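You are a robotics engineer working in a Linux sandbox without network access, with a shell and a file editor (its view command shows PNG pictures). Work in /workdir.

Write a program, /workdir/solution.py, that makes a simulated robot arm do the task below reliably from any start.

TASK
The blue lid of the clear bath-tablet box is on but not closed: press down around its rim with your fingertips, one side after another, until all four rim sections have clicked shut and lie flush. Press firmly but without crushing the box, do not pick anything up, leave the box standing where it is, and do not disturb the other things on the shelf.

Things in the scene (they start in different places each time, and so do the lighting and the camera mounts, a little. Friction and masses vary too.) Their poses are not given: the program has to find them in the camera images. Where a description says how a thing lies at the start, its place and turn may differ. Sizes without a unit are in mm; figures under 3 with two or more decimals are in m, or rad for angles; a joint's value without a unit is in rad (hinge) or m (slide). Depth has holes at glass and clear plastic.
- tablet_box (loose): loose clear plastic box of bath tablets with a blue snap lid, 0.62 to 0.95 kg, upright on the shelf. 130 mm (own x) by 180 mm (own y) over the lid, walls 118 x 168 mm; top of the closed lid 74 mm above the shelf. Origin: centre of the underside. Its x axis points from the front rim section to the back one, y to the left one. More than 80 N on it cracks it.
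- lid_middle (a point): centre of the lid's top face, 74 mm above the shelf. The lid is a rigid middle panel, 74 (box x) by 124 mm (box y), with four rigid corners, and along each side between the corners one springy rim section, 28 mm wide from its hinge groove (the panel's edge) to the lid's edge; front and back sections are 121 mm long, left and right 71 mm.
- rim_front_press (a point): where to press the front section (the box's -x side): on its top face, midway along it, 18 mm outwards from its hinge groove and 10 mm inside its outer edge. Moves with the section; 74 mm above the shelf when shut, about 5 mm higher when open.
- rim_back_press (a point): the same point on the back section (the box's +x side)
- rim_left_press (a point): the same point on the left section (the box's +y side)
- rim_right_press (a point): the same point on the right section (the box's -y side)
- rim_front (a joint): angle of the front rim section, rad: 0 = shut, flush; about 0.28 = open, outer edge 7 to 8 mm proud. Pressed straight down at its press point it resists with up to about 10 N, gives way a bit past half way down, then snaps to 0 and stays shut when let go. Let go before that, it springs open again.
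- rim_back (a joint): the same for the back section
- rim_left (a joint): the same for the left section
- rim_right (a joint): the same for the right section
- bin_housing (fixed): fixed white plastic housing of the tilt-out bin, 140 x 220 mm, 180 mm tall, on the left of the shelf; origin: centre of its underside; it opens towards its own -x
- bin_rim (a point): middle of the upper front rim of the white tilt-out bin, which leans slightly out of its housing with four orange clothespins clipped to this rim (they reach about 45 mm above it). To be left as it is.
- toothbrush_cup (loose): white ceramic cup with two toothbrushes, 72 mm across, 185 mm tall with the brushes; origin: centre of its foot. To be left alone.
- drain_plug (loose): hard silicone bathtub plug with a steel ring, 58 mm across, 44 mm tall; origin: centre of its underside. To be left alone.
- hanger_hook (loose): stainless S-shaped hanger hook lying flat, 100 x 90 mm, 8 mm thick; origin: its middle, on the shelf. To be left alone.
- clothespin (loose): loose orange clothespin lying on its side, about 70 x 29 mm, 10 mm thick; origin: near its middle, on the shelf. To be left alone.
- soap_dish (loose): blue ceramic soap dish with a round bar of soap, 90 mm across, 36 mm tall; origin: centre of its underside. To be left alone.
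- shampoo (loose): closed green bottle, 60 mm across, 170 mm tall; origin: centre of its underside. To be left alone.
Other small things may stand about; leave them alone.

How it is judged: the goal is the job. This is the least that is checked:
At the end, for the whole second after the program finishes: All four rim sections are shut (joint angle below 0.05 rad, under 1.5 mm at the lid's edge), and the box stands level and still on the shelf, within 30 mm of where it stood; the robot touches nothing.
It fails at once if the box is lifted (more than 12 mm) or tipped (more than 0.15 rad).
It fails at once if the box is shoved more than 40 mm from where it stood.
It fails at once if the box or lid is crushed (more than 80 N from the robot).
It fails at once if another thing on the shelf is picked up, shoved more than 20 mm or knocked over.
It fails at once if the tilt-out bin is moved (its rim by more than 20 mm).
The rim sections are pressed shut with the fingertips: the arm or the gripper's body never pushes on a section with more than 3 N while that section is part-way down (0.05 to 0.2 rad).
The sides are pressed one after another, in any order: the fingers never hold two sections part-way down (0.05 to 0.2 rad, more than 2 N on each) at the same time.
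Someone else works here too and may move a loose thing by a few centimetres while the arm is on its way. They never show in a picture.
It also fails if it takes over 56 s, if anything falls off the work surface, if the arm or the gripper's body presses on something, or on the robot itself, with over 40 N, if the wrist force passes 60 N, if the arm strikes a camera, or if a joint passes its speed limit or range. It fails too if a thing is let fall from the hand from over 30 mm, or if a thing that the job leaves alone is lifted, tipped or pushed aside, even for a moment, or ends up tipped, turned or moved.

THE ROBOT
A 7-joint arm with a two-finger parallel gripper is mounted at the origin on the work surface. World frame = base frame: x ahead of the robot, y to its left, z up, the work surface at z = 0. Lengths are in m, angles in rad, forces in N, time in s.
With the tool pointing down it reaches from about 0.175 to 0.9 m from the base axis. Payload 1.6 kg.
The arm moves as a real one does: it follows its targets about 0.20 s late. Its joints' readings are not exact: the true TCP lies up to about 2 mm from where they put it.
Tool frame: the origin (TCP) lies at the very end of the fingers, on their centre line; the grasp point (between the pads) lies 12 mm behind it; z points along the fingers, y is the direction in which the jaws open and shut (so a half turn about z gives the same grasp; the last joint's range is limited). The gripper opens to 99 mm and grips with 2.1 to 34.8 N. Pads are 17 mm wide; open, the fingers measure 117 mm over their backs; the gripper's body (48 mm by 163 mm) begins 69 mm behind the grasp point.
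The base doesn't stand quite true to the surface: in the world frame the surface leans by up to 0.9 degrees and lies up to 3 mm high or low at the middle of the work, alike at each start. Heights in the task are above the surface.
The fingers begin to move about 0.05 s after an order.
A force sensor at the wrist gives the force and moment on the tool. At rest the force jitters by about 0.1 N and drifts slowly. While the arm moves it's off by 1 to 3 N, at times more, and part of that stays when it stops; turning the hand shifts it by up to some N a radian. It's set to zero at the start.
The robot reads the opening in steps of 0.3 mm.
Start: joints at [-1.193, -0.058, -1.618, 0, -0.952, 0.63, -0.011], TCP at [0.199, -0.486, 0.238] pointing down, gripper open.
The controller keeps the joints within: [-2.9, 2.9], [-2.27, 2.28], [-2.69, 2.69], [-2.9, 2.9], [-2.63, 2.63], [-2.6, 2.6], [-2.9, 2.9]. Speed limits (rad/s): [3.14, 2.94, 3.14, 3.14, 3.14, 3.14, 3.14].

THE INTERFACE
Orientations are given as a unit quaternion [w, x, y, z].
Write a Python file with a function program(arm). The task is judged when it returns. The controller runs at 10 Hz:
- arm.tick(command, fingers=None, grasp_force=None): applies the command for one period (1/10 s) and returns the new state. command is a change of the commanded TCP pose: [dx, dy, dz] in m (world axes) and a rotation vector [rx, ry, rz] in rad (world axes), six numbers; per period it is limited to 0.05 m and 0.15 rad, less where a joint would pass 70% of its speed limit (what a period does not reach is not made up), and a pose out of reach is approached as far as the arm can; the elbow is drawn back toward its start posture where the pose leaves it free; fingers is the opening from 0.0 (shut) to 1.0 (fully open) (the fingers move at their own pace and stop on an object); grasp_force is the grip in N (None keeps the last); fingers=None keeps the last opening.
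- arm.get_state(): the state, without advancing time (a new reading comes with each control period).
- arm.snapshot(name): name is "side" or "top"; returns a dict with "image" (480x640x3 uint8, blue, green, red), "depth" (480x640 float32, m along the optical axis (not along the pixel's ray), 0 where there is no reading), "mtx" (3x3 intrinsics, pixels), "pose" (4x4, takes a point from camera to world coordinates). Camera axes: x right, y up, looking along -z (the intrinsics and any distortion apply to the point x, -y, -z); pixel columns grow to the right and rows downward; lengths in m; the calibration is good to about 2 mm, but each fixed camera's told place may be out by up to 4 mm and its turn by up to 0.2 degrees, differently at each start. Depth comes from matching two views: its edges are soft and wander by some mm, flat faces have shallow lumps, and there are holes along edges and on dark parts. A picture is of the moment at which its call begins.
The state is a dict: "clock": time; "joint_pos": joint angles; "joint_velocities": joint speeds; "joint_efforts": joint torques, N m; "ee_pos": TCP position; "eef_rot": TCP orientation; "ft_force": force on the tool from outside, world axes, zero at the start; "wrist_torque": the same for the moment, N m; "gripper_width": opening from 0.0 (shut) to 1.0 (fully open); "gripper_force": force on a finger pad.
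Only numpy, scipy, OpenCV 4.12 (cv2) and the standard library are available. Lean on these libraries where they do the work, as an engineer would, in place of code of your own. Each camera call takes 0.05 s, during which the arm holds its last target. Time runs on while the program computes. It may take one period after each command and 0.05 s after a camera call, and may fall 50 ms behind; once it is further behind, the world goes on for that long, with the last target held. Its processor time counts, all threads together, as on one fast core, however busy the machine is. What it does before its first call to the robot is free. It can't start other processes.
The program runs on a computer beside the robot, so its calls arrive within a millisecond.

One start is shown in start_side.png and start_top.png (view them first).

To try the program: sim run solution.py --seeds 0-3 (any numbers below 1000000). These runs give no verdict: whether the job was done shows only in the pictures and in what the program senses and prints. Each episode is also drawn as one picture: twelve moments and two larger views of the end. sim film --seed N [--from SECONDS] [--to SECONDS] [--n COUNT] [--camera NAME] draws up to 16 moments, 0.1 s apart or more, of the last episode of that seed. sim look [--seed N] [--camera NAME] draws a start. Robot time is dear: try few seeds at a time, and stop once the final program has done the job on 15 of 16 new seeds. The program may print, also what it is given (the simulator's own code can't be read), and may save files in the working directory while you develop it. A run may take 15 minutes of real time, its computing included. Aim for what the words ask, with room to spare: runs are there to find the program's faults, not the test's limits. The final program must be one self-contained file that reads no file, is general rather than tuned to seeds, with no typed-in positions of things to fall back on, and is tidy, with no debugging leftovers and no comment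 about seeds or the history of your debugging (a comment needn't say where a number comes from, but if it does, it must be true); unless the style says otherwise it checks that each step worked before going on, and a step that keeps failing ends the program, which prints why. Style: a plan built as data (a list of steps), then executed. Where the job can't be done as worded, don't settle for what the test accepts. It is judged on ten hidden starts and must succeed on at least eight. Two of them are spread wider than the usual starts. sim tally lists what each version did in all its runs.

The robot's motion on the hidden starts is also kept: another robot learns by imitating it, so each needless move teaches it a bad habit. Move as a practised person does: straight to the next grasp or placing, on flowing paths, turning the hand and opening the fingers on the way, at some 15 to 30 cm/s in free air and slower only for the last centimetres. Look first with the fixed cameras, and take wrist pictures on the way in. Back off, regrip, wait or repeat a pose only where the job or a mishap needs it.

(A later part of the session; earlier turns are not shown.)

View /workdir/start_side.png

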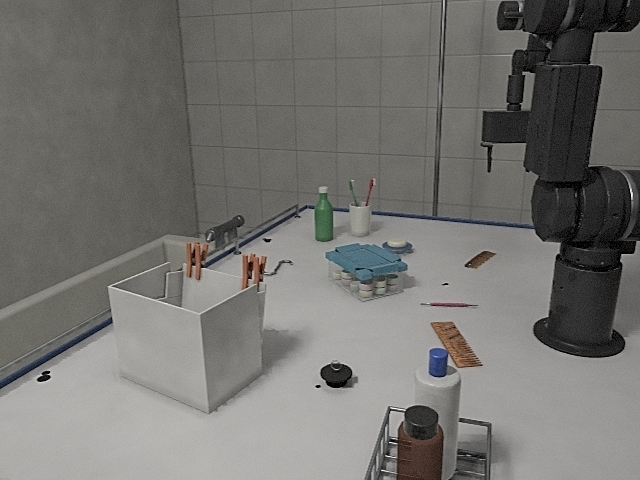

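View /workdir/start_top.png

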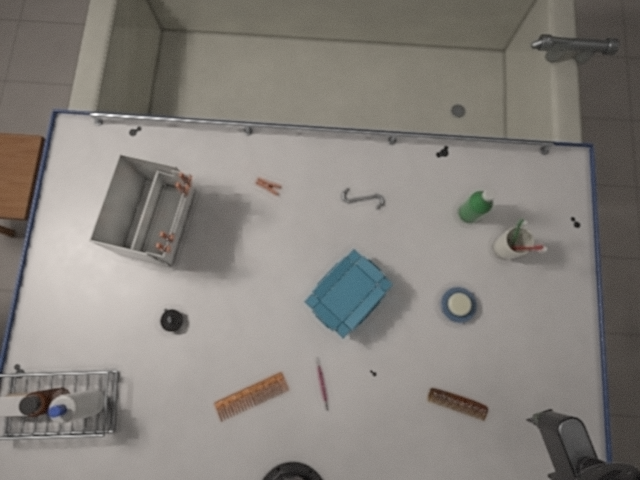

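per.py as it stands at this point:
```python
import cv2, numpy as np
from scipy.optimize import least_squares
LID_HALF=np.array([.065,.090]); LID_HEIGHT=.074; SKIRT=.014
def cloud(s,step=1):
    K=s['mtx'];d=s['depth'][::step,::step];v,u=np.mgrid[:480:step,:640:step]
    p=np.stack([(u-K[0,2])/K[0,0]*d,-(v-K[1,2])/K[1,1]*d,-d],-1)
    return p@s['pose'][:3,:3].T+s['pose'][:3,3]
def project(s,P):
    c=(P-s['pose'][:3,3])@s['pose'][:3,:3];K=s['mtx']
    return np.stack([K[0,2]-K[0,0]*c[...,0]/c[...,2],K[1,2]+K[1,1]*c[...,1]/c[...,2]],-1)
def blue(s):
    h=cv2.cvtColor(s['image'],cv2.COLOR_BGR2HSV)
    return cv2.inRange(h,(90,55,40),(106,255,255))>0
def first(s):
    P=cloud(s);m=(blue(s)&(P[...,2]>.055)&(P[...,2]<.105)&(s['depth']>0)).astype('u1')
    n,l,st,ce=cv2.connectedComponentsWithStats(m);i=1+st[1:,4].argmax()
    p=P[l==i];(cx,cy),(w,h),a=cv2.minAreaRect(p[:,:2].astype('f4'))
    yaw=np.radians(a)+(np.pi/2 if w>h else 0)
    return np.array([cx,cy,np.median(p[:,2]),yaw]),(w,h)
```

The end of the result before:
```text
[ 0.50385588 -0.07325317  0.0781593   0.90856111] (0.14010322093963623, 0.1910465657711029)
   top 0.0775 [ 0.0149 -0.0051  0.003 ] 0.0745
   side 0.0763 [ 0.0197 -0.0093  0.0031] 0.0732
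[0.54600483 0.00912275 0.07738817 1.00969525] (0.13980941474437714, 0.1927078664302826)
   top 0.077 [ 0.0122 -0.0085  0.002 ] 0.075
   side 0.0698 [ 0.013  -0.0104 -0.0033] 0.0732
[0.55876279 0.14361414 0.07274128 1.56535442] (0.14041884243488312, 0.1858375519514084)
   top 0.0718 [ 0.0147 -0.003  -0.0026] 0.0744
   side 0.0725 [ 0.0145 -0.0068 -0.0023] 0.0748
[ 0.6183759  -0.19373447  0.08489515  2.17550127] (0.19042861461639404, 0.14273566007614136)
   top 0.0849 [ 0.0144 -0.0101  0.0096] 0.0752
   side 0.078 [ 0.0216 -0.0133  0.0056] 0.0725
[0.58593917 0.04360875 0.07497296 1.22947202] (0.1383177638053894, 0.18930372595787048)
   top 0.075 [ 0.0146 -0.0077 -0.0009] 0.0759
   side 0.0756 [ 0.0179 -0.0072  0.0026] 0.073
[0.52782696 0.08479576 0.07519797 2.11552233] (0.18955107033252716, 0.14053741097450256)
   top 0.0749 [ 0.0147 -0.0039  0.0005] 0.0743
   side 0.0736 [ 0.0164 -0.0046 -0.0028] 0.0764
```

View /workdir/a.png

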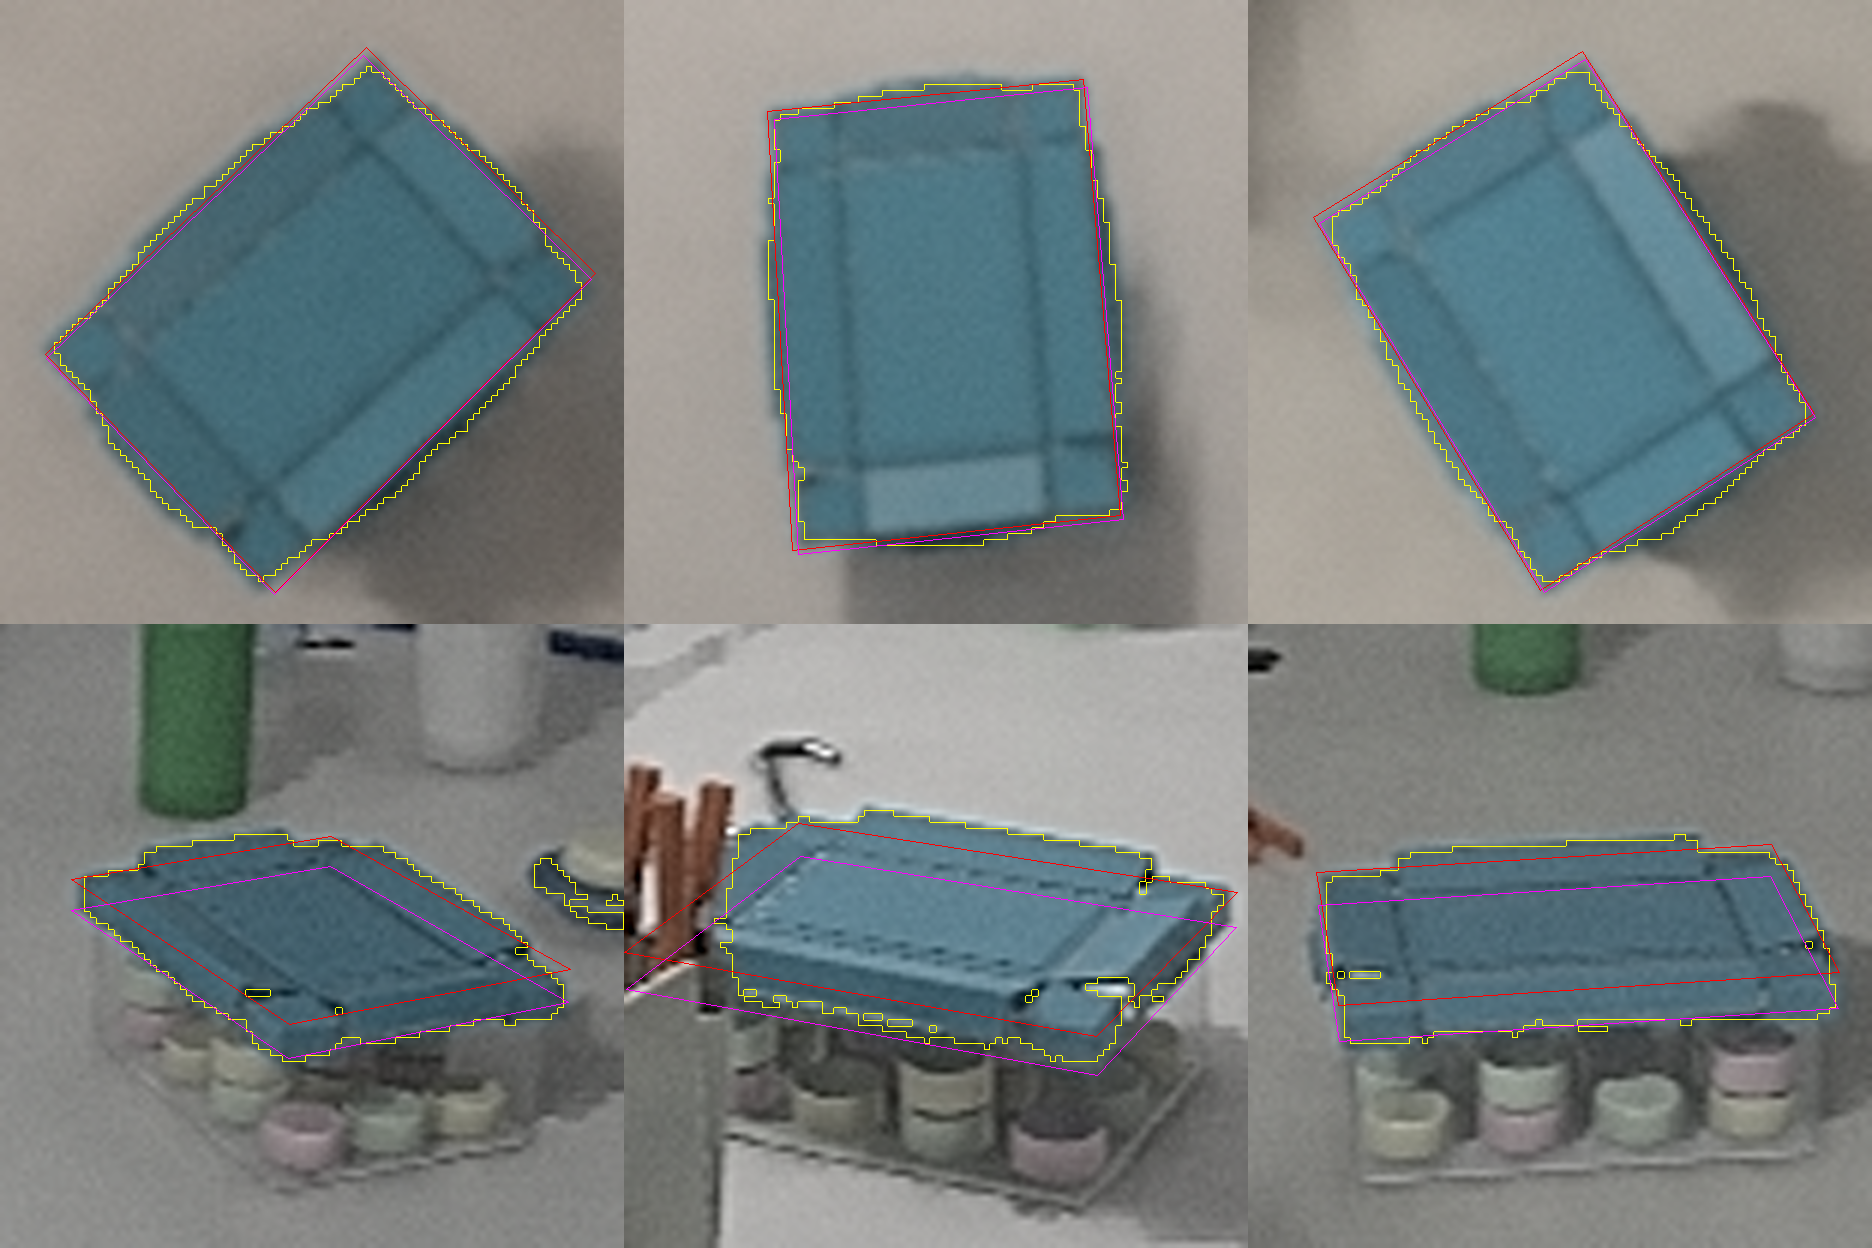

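```bash
cd /workdir; mkdir -p ex; cat per.py > exp.py; cat >> exp.py <<'E'
import pickle,os
from scipy.spatial.transform import Rotation as Rot
def program(arm):
    shots=[];log=[]
    s=arm.get_state();top=arm.snapshot('top');q,_=first(top);shots.append((0,s,top,arm.snapshot('side')))
    R=np.array([[np.cos(q[3]),-np.sin(q[3]),0],[np.sin(q[3]),np.cos(q[3]),0],[0,0,1]])
    pts=[q[:3]+R@p for p in([-.055,0,0],[0,-.08,0],[.055,0,0],[0,.08,0])]
    k=int(np.argmin([np.linalg.norm(p-s['ee_pos']) for p in pts]));pts=pts[k:]+pts[:k]
    cmd=s['ee_pos'].copy()
    def go(p,r=0):
        nonlocal cmd
        s=arm.tick([*(p-cmd),0,0,r],fingers=0,grasp_force=10);cmd=p.copy();log.append((s,cmd));return s
    def snap():
        s=arm.get_state();shots.append((s['clock'],s,arm.snapshot('top'),arm.snapshot('side')))
    P0=cmd.copy();P3=pts[0]+[0,0,.025];P2=P3+[0,0,.14];P1=(P0+P2)/2
    for i in range(1,28):
        t=i/27;t=t*t*(3-2*t)
        go((1-t)**3*P0+3*(1-t)**2*t*P1+3*(1-t)*t*t*P2+t**3*P3,.03)
        if i%3==0:snap()
    for j,p in enumerate(pts):
        a=cmd.copy();b=p+[0,0,.02]
        for i in range(1,8):
            t=i/7;t=t*t*(3-2*t);go(a+(b-a)*t)
        for i in range(3):s=go(cmd)
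        snap();f0=s['ft_force'].copy();v=[.001,.001,.002,.003][j]
        print('press',j,p)
        def pr(s):print('  %.2f cmd %.1f z %.1f'%(s['clock'],(cmd[2]-p[2])*1e3,(s['ee_pos'][2]-p[2])*1e3),((s['ee_pos']-cmd)[:2]*1e3).round(1),(s['ft_force']-f0).round(1))
        for i in range(45):
            s=go(cmd-[0,0,v]);pr(s)
            if s['ft_force'][2]-f0[2]>16:break
        for i in range(3):pr(go(cmd))
        while cmd[2]<p[2]+.012:pr(go(cmd+[0,0,.002]))
        go(cmd+[0,0,.01])
    for i in range(8):go(cmd+[-.01,-.02,.015])
    for i in range(4):go(cmd)
    snap()
    pickle.dump((shots,log),open('/workdir/ex/e%d.pkl'%len(os.listdir('/workdir/ex')),'wb'))
E
sim run exp.py --seeds 0; ls pics
```

```text
seed 0: ran (25.02 s, 0.53 s of it while the program computed)
  peaks (forces smoothed over 0.04 s; joint_speed as a share of its limit): {'wrist_N': 56.29, 'joint_speed': 0.26}
  printed:
    press 0 [ 0.5167383  -0.03744408  0.07738817]
      5.23 cmd 19.0 z 20.3 [ 0.1 -0.1] [ 0.  -0.1  0.2]
      5.33 cmd 18.0 z 19.9 [ 0.1 -0.1] [ 0. -0.  0.]
      5.43 cmd 17.0 z 19.0 [ 0.1 -0.1] [0. 0. 0.]
      5.53 cmd 16.0 z 18.0 [-0.  -0.1] [ 0.2 -0.2  0.1]
      5.63 cmd 15.0 z 17.0 [-0.  -0.1] [-0.2  0.1  0.1]
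      5.73 cmd 14.0 z 16.0 [-0.  -0.1] [ 0.4 -0.2  0.5]
      5.83 cmd 13.0 z 15.0 [ 0.  -0.1] [ 0.2 -0.  -0. ]
      5.93 cmd 12.0 z 14.0 [ 0.  -0.1] [0.4 0.2 0.2]
      6.03 cmd 11.0 z 13.1 [ 0.  -0.1] [0.2 0.1 0.1]
      6.13 cmd 10.0 z 12.1 [ 0.  -0.1] [-0.1  0.1  0. ]
      6.23 cmd 9.0 z 11.1 [ 0.  -0.1] [-0.  -0.1  0.2]
      6.33 cmd 8.0 z 10.1 [ 0.  -0.1] [ 0.  -0.   0.2]
      6.43 cmd 7.0 z 9.1 [-0.  -0.1] [-0.  -0.   0.1]
      6.53 cmd 6.0 z 8.1 [ 0.  -0.1] [-0.1 -0.2  0.2]
      6.63 cmd 5.0 z 7.1 [ 0.  -0.1] [-0.   0.1  0.2]
      6.73 cmd 4.0 z 6.1 [-0.  -0.1] [0.1 0.  0.2]
      6.83 cmd 3.0 z 5.1 [ 0.  -0.1] [-0.1  0.1  0.2]
      6.93 cmd 2.0 z 4.0 [ 0.  -0.1] [0.  0.2 0.4]
      7.03 cmd 1.0 z 3.1 [ 0.  -0.1] [-0.2 -0.8  1.9]
      7.13 cmd -0.0 z 2.5 [-0.  -0.3] [-1.7 -0.7  5.6]
      7.23 cmd -1.0 z 2.0 [-0.1 -0.4] [-2.3 -0.9  8.2]
      7.33 cmd -2.0 z 1.3 [-0.2 -0.5] [-2.9 -1.7  9.7]
      7.43 cmd -3.0 z 0.4 [-0.3 -0.7] [-3.  -2.3  8.5]
      7.53 cmd -4.0 z -1.2 [ 0.3 -0.7] [0.5 0.2 0.1]
      7.63 cmd -5.0 z -3.1 [ 0.1 -0.4] [ 0.1 -0.2  5.3]
      7.73 cmd -6.0 z -3.2 [ 0.1 -0.4] [-2.3 -0.  11.7]
      7.83 cmd -7.0 z -3.3 [ 0.1 -0.4] [-3.9  0.  16.8]
      7.93 cmd -7.0 z -3.4 [ 0.2 -0.4] [-5.3  0.2 22.6]
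      8.03 cmd -7.0 z -3.4 [ 0.1 -0.4] [-6.1 -0.  24.2]
      8.13 cmd -7.0 z -3.5 [ 0.1 -0.4] [-6.1  0.1 24.5]
      8.23 cmd -5.0 z -3.5 [ 0.1 -0.4] [-6.1  0.1 24.8]
      8.33 cmd -3.0 z -3.4 [ 0.1 -0.4] [-5.5 -0.2 19.6]
      8.43 cmd -1.0 z -3.2 [ 0.1 -0.4] [-3.1 -0.3  9.1]
      8.53 cmd 1.0 z -2.9 [ 0.1 -0.4] [0.1 0.2 0.1]
      8.63 cmd 3.0 z -1.9 [-0.4 -0.2] [ 0.1 -0.4 -0.5]
      8.73 cmd 5.0 z 0.5 [-0.3 -0.2] [0.5 0.1 0.2]
      8.83 cmd 7.0 z 3.1 [ 0.  -0.2] [-0.   0.1 -0.3]
      8.93 cmd 9.0 z 5.4 [ 0.1 -0.1] [-0.5  0.   0. ]
      9.03 cmd 11.0 z 7.4 [ 0.  -0.1] [-0.  -0.4  0.4]
      9.13 cmd 13.0 z 9.5 [ 0.  -0.1] [ 0.1 -0.1  0.1]
    press 1 [ 0.61373841 -0.03344675  0.07738817]
      10.43 cmd 19.0 z 21.1 [-0.2 -0.1] [ 0.4 -0.2 -0. ]
      10.53 cmd 18.0 z 20.8 [-0.1 -0.1] [ 0.4 -0.1  0. ]
      10.63 cmd 17.0 z 19.8 [ 0.  -0.1] [ 0.5 -0.5  0.1]
      10.73 cmd 16.0 z 18.7 [ 0.3 -0.1] [ 0.4 -0.3  0.1]
      10.83 cmd 15.0 z 17.5 [ 0.3 -0.1] [ 0.2 -0.3  0.1]
      10.93 cmd 14.0 z 16.3 [ 0.1 -0.1] [ 0.4 -0.4 -0.2]
      11.03 cmd 13.0 z 15.1 [ 0.1 -0.1] [ 0.4 -0.3  0. ]
      11.13 cmd 12.0 z 14.1 [ 0.  -0.1] [ 0.2 -0.5 -0.1]
      11.23 cmd 11.0 z 13.1 [ 0.  -0.1] [ 0.2  0.1 -0.1]
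      11.33 cmd 10.0 z 12.1 [ 0.  -0.1] [-0.  -0.3 -0.2]
      11.43 cmd 9.0 z 11.1 [ 0.  -0.1] [ 0.3 -0.1 -0.3]
      11.53 cmd 8.0 z 10.1 [ 0.  -0.1] [ 0.2 -0.3  0.1]
      11.63 cmd 7.0 z 9.1 [ 0.  -0.1] [ 0.2 -0.3  0.4]
      11.73 cmd 6.0 z 8.1 [ 0.  -0.1] [ 0.7 -0.3  0.1]
      11.83 cmd 5.0 z 7.1 [ 0.  -0.1] [ 0.3 -0.3 -0.1]
      11.93 cmd 4.0 z 6.1 [ 0.  -0.1] [ 0.8 -0.3  0.5]
      12.03 cmd 3.0 z 5.4 [ 0.2 -0.1] [ 0.  -0.9  2.5]
      12.13 cmd 2.0 z 4.8 [ 0.4 -0.1] [-0.5 -1.4  4.6]
      12.23 cmd 1.0 z 4.1 [ 0.5 -0.2] [-0.8 -2.   6.5]
      12.33 cmd -0.0 z 3.3 [ 0.7 -0.3] [-0.9 -2.1  7.3]
      12.43 cmd -1.0 z 2.3 [ 0.9 -0.3] [-0.5 -2.1  5.6]
      12.53 cmd -2.0 z 0.7 [ 0.7 -0.2] [0.4 0.5 0.3]
      12.63 cmd -3.0 z -1.5 [-0.5 -0.1] [0.  0.1 0.2]
      12.73 cmd -4.0 z -2.0 [-0.5 -0.1] [-1.7  0.2  8.6]
      12.83 cmd -5.0 z -2.0 [-0.5 -0.1] [-2.5  0.3 10.4]
      12.93 cmd -6.0 z -2.2 [-0.5 -0.1] [-4.   0.4 15.8]
      13.03 cmd -7.0 z -2.3 [-0.4 -0.1] [-5.2  0.5 20.3]
      13.13 cmd -7.0 z -2.4 [-0.4 -0.1] [-6.5  0.5 24.9]
      13.23 cmd -7.0 z -2.4 [-0.4 -0.1] [-7.   0.4 26.1]
      13.33 cmd -7.0 z -2.4 [-0.4 -0.1] [-7.4  0.4 26.5]
      13.43 cmd -5.0 z -2.4 [-0.4 -0.1] [-7.6  0.4 26.8]
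      13.53 cmd -3.0 z -2.3 [-0.4 -0.1] [-7.4  0.5 23.2]
      13.63 cmd -1.0 z -2.2 [-0.4 -0.1] [-4.9  0.4 14.7]
      13.73 cmd 1.0 z -1.9 [-0.5 -0.1] [-2.   0.2  6.2]
      13.83 cmd 3.0 z -1.6 [-0.4 -0. ] [ 0.1 -0.4 -0.1]
      13.93 cmd 5.0 z -0.1 [-0.4 -0.1] [-0.  -0.2 -0. ]
      14.03 cmd 7.0 z 2.5 [-0.2 -0.1] [0.1 0.1 0. ]
      14.13 cmd 9.0 z 5.1 [ 0.1 -0.1] [ 0.3 -0.  -0.2]
      14.23 cmd 11.0 z 7.4 [ 0.1 -0.1] [ 0.1 -0.1 -0.1]
      14.33 cmd 13.0 z 9.4 [ 0.  -0.1] [ 0.3 -0.1  0. ]
    press 2 [0.57527136 0.05568959 0.07738817]
      15.63 cmd 18.0 z 19.8 [ 0.2 -0.6] [ 0.2 -0.1  0.1]
      15.73 cmd 16.0 z 19.4 [-0.  -0.5] [0.4 0.1 0.3]
      15.83 cmd 14.0 z 18.1 [-0.1 -0.3] [0.1 0.2 0.2]
      15.93 cmd 12.0 z 16.2 [-0.1 -0.2] [0.1 0.3 0.1]
      16.03 cmd 10.0 z 13.9 [-0.2 -0.1] [ 0.3 -0.   0.4]
      16.13 cmd 8.0 z 11.8 [-0.1 -0.1] [-0.   0.1  0.1]
      16.23 cmd 6.0 z 9.8 [-0.1 -0.1] [0.  0.1 0.1]
      16.33 cmd 4.0 z 7.9 [-0. -0.] [-0.1  0.   0.4]
      16.43 cmd 2.0 z 5.9 [-0. -0.] [-0.4 -0.4  0.3]
      16.53 cmd -0.0 z 4.0 [0.1 0. ] [-0.5  1.4  3.7]
      16.63 cmd -2.0 z 2.9 [0.4 0.3] [-1.7  2.5  7.5]
      16.73 cmd -4.0 z 1.5 [0.6 0.5] [-1.9  3.3  7.5]
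      16.83 cmd -6.0 z -1.1 [0.7 0.5] [0.3 0.4 0.4]
      16.93 cmd -8.0 z -3.3 [0.2 0.3] [-3.5  0.  21.6]
      17.03 cmd -8.0 z -3.3 [0.2 0.3] [-5.2 -0.2 22.4]
      17.13 cmd -8.0 z -3.4 [0.3 0.3] [-6.5 -0.  26.4]
      17.23 cmd -8.0 z -3.4 [0.3 0.3] [-7.  -0.2 26.8]
      17.33 cmd -6.0 z -3.4 [0.3 0.3] [-7.1 -0.  26.8]
      17.43 cmd -4.0 z -3.4 [0.3 0.3] [-6.8 -0.2 24. ]
      17.53 cmd -2.0 z -3.2 [0.2 0.3] [-4.3 -0.2 13.6]
      17.63 cmd -0.0 z -2.9 [0.2 0.3] [-1.7  0.2  4.6]
      17.73 cmd 2.0 z -2.6 [0.  0.3] [-0.1  0.1 -0.2]
      17.83 cmd 4.0 z -1.1 [-0.7  0.2] [-0.1  0.3  0. ]
      17.93 cmd 6.0 z 1.6 [-0.3  0.3] [0.  0.4 0.4]
      18.03 cmd 8.0 z 4.2 [-0.   0.2] [-0.1  0.   0.2]
      18.13 cmd 10.0 z 6.4 [0.  0.1] [-0.3  0.1  0. ]
      18.23 cmd 12.0 z 8.4 [ 0. -0.] [-0.3 -0.4 -0.2]
    press 3 [0.47827125 0.05169225 0.07738817]
      19.53 cmd 17.0 z 19.5 [ 0.3 -0.2] [0.4 0.2 0.6]
      19.63 cmd 14.0 z 18.6 [-0.1 -0.2] [0.4 0.6 0.8]
      19.73 cmd 11.0 z 16.5 [-0.  -0.1] [0.2 0.2 0.9]
      19.83 cmd 8.0 z 13.6 [-0.1 -0.1] [0.1 0.  0.3]
      19.93 cmd 5.0 z 10.5 [-0.2 -0.1] [0.3 0.2 0.6]
      20.03 cmd 2.0 z 7.6 [-0.1 -0.1] [0.3 0.1 0.5]
      20.13 cmd -1.0 z 4.7 [-0.1 -0.1] [ 0.5 -0.   0.7]
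      20.23 cmd -4.0 z 1.8 [-0.1 -0.1] [-1.1  1.2  5.2]
      20.33 cmd -7.0 z -0.3 [-0.5  0.1] [-2.8  2.4  8.9]
      20.43 cmd -10.0 z -3.7 [0.5 0.2] [0.7 0.3 0.6]
      20.53 cmd -13.0 z -4.6 [0.6 0.2] [-6.5  0.3 30.3]
      20.63 cmd -13.0 z -4.9 [0.7 0.2] [-10.8   0.1  48.5]
      20.73 cmd -13.0 z -5.0 [0.7 0.2] [-13.1   0.4  53.9]
      20.83 cmd -13.0 z -5.0 [0.8 0.2] [-13.9   0.2  55.1]
      20.93 cmd -11.0 z -5.0 [0.8 0.2] [-13.8   0.2  54.7]
      21.03 cmd -9.0 z -4.9 [0.7 0.2] [-12.6   0.3  49.7]
      21.13 cmd -7.0 z -4.7 [0.7 0.2] [-10.4   0.3  36.7]
      21.23 cmd -5.0 z -4.5 [0.7 0.2] [-7.1  0.2 25.7]
      21.33 cmd -3.0 z -4.3 [0.7 0.2] [-3.8  0.3 14. ]
      21.43 cmd -1.0 z -4.0 [0.6 0.2] [-0.8  0.3  2.8]
      21.53 cmd 1.0 z -3.5 [0.2 0.2] [0.1 0.5 0.5]
      21.63 cmd 3.0 z -1.9 [-0.6  0.1] [0.4 0.2 0.1]
      21.73 cmd 5.0 z 0.8 [-0.3  0.1] [0.5 0.4 0.4]
      21.83 cmd 7.0 z 3.3 [0.  0.1] [0.8 0.5 0.7]
      21.93 cmd 9.0 z 5.4 [0.1 0.1] [0.4 0.2 1.1]
      22.03 cmd 11.0 z 7.4 [0.  0.1] [0.2 0.4 0.7]
      22.13 cmd 13.0 z 9.4 [-0.   0.1] [0.3 0.1 0.4]
seed 0 drawn, picture: /workdir/pics/film_7_0.png
1 run
film_7_0.png
```

View /workdir/pics/film_7_0.png

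```bash
cd /workdir; cat > v3.py <<'E'
from per import *
import pickle,sys
shots,log=pickle.load(open(sys.argv[1],'rb'))
q,_=first(shots[0][2]);T=[]
for t,s,a,b in shots:
    col=[]
    for x in(a,b):
        u,v=project(x,q[:3]).astype(int);im=cv2.resize(x['image'][v-90:v+70,u-80:u+80],None,fx=1.6,fy=1.6);col.append(im)
    cv2.putText(col[0],'%.1f'%t,(5,20),0,.6,(0,0,255),2);T.append(np.vstack(col));print(t,s['ee_pos'].round(3),first(a)[0].round(4),s['joint_pos'].round(2))
while len(T)%8:T.append(T[0]*0)
cv2.imwrite('a.png',np.vstack([np.hstack(T[i:i+8]) for i in range(0,len(T),8)]))
E
python3 v3.py ex/e0.pkl
```

View /workdir/a.png

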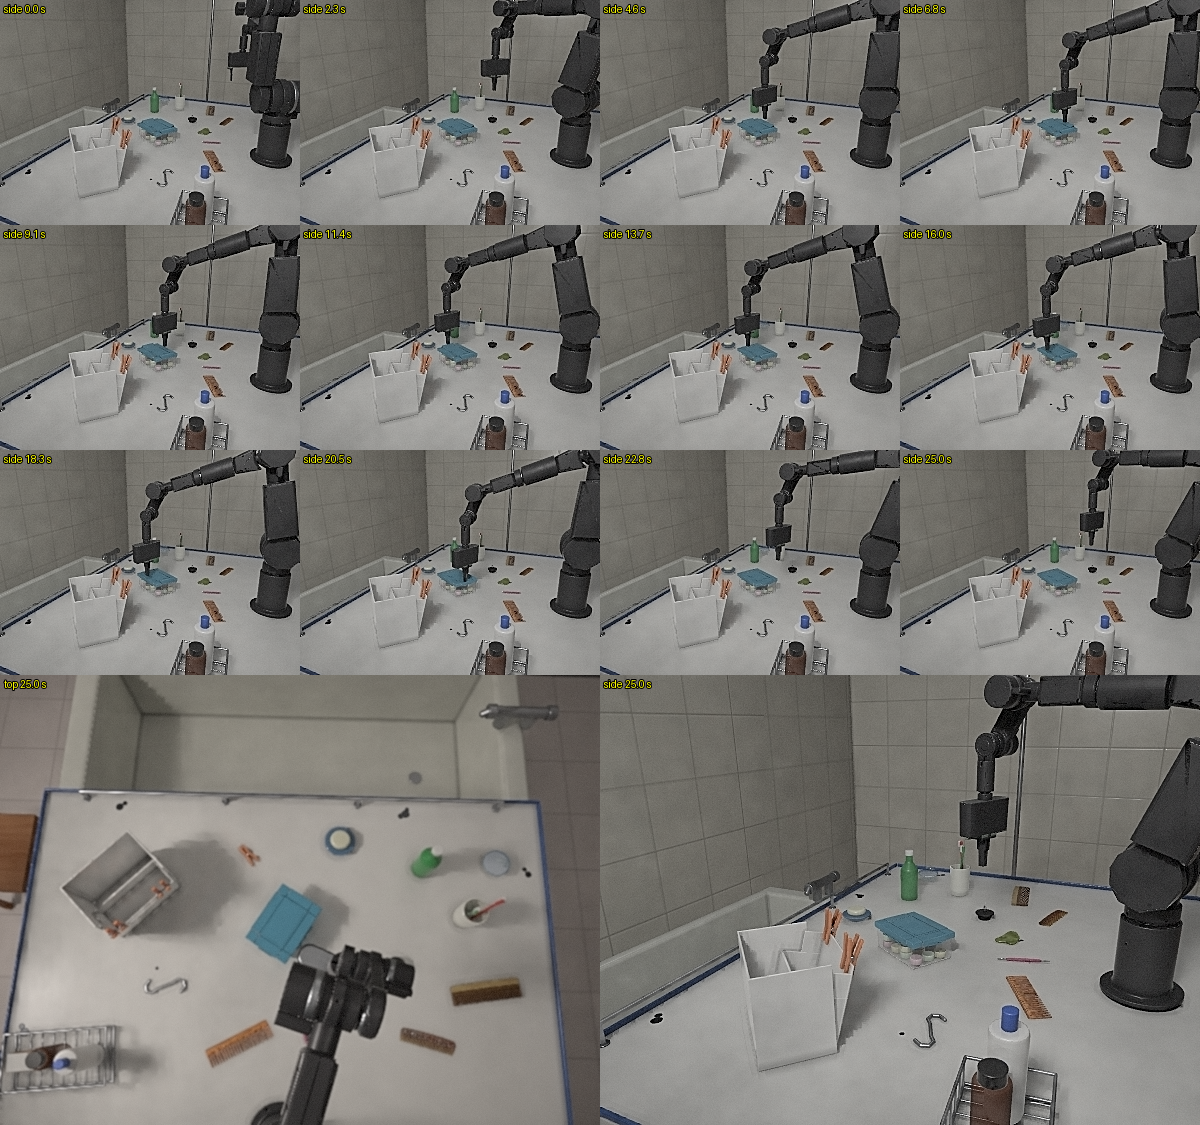

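```text
0 [ 0.199 -0.486  0.238] [0.546  0.0091 0.0774 1.0097] [-1.19 -0.06 -1.62  0.   -0.95  0.63 -0.01]
0.7333 [ 0.203 -0.481  0.238] [0.5453 0.0086 0.0774 1.0476] [-1.18 -0.07 -1.63  0.   -0.96  0.63 -0.04]
1.1333 [ 0.232 -0.441  0.238] [0.546  0.0093 0.077  1.0042] [-1.1  -0.13 -1.68  0.   -0.98  0.61 -0.04]
1.5333 [ 0.283 -0.369  0.239] [0.5457 0.0082 0.0771 1.0157] [-0.93 -0.21 -1.75  0.   -1.01  0.59  0.04]
1.9333 [ 0.348 -0.279  0.236] [0.5449 0.0084 0.0771 1.0493] [-0.69 -0.27 -1.8  -0.   -1.03  0.58  0.19]
2.3333 [ 0.411 -0.187  0.226] [0.5457 0.0087 0.0771 1.0203] [-0.44 -0.25 -1.8   0.   -1.02  0.57  0.35]
2.7333 [ 0.464 -0.113  0.204] [0.5505 0.0193 0.0769 1.1284] [-0.25 -0.17 -1.78  0.   -0.98  0.55  0.44]
3.1333 [ 0.498 -0.065  0.172] [ 0.6212 -0.0019  0.0798  0.0916] [-0.14 -0.08 -1.77  0.   -0.93  0.53  0.46]
3.5333 [ 0.514 -0.043  0.136] [ 0.6276 -0.005   0.0825  2.7621] [-0.1  -0.02 -1.78  0.   -0.88  0.49  0.42]
3.9333 [ 0.517 -0.038  0.109] [ 6.2560e-01 -4.0000e-04  7.8000e-02  2.7431e+00] [-0.08  0.01 -1.8   0.   -0.86  0.47  0.34]
5.0333 [ 0.517 -0.038  0.098] [0.6226 0.0047 0.0793 2.8648] [-0.08  0.03 -1.81 -0.   -0.85  0.45  0.29]
10.2333 [ 0.612 -0.034  0.097] [0.5268 0.0715 0.0775 1.4898] [-0.06  0.26 -1.57  0.   -0.78  0.54  0.31]
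15.4333 [0.576 0.055 0.098] [0.5387 0.0049 0.0761 1.005 ] [ 0.08  0.18 -1.66  0.   -0.81  0.5   0.46]
19.3333 [0.48  0.051 0.098] [ 0.6036 -0.0204  0.0763  2.9486] [ 0.09 -0.07 -1.9  -0.   -0.88  0.42  0.47]
23.4333 [ 0.399 -0.108  0.22 ] [0.5442 0.0062 0.0756 1.0241] [-0.28 -0.35 -1.89 -0.   -1.06  0.54  0.09]
```

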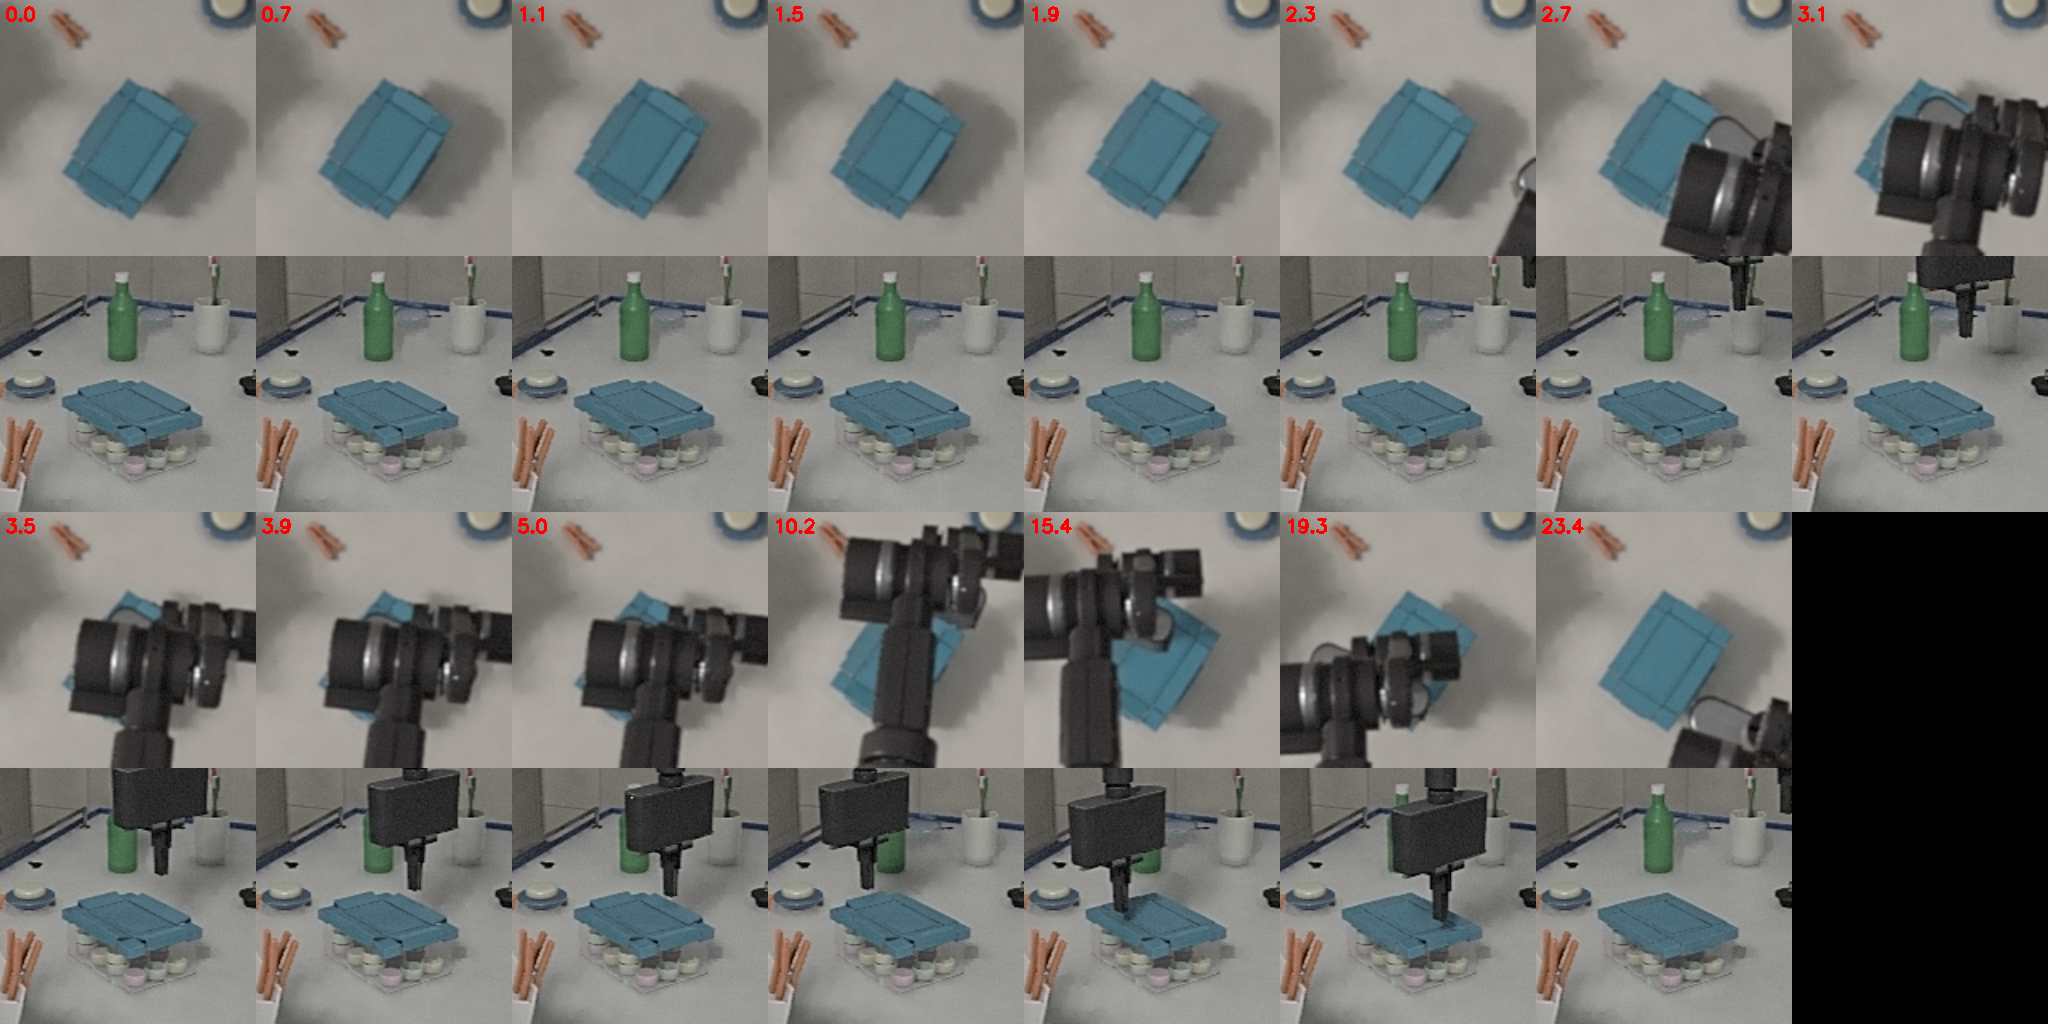

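```bash
cd /workdir; cat > v4.py <<'E'
from per import *
import pickle,glob
T=[]
for f in sorted(glob.glob('data/c*.pkl')):
    s=pickle.load(open(f,'rb'))['top'];P=cloud(s)
    z=cv2.applyColorMap(np.clip(P[...,2]/.25*255,0,255).astype('u1'),cv2.COLORMAP_JET);z[s['depth']==0]=0
    T.append(z)
cv2.imwrite('a.png',np.vstack([np.hstack(T[:3]),np.hstack(T[3:])]))
E
python3 v4.py
```

View /workdir/a.png

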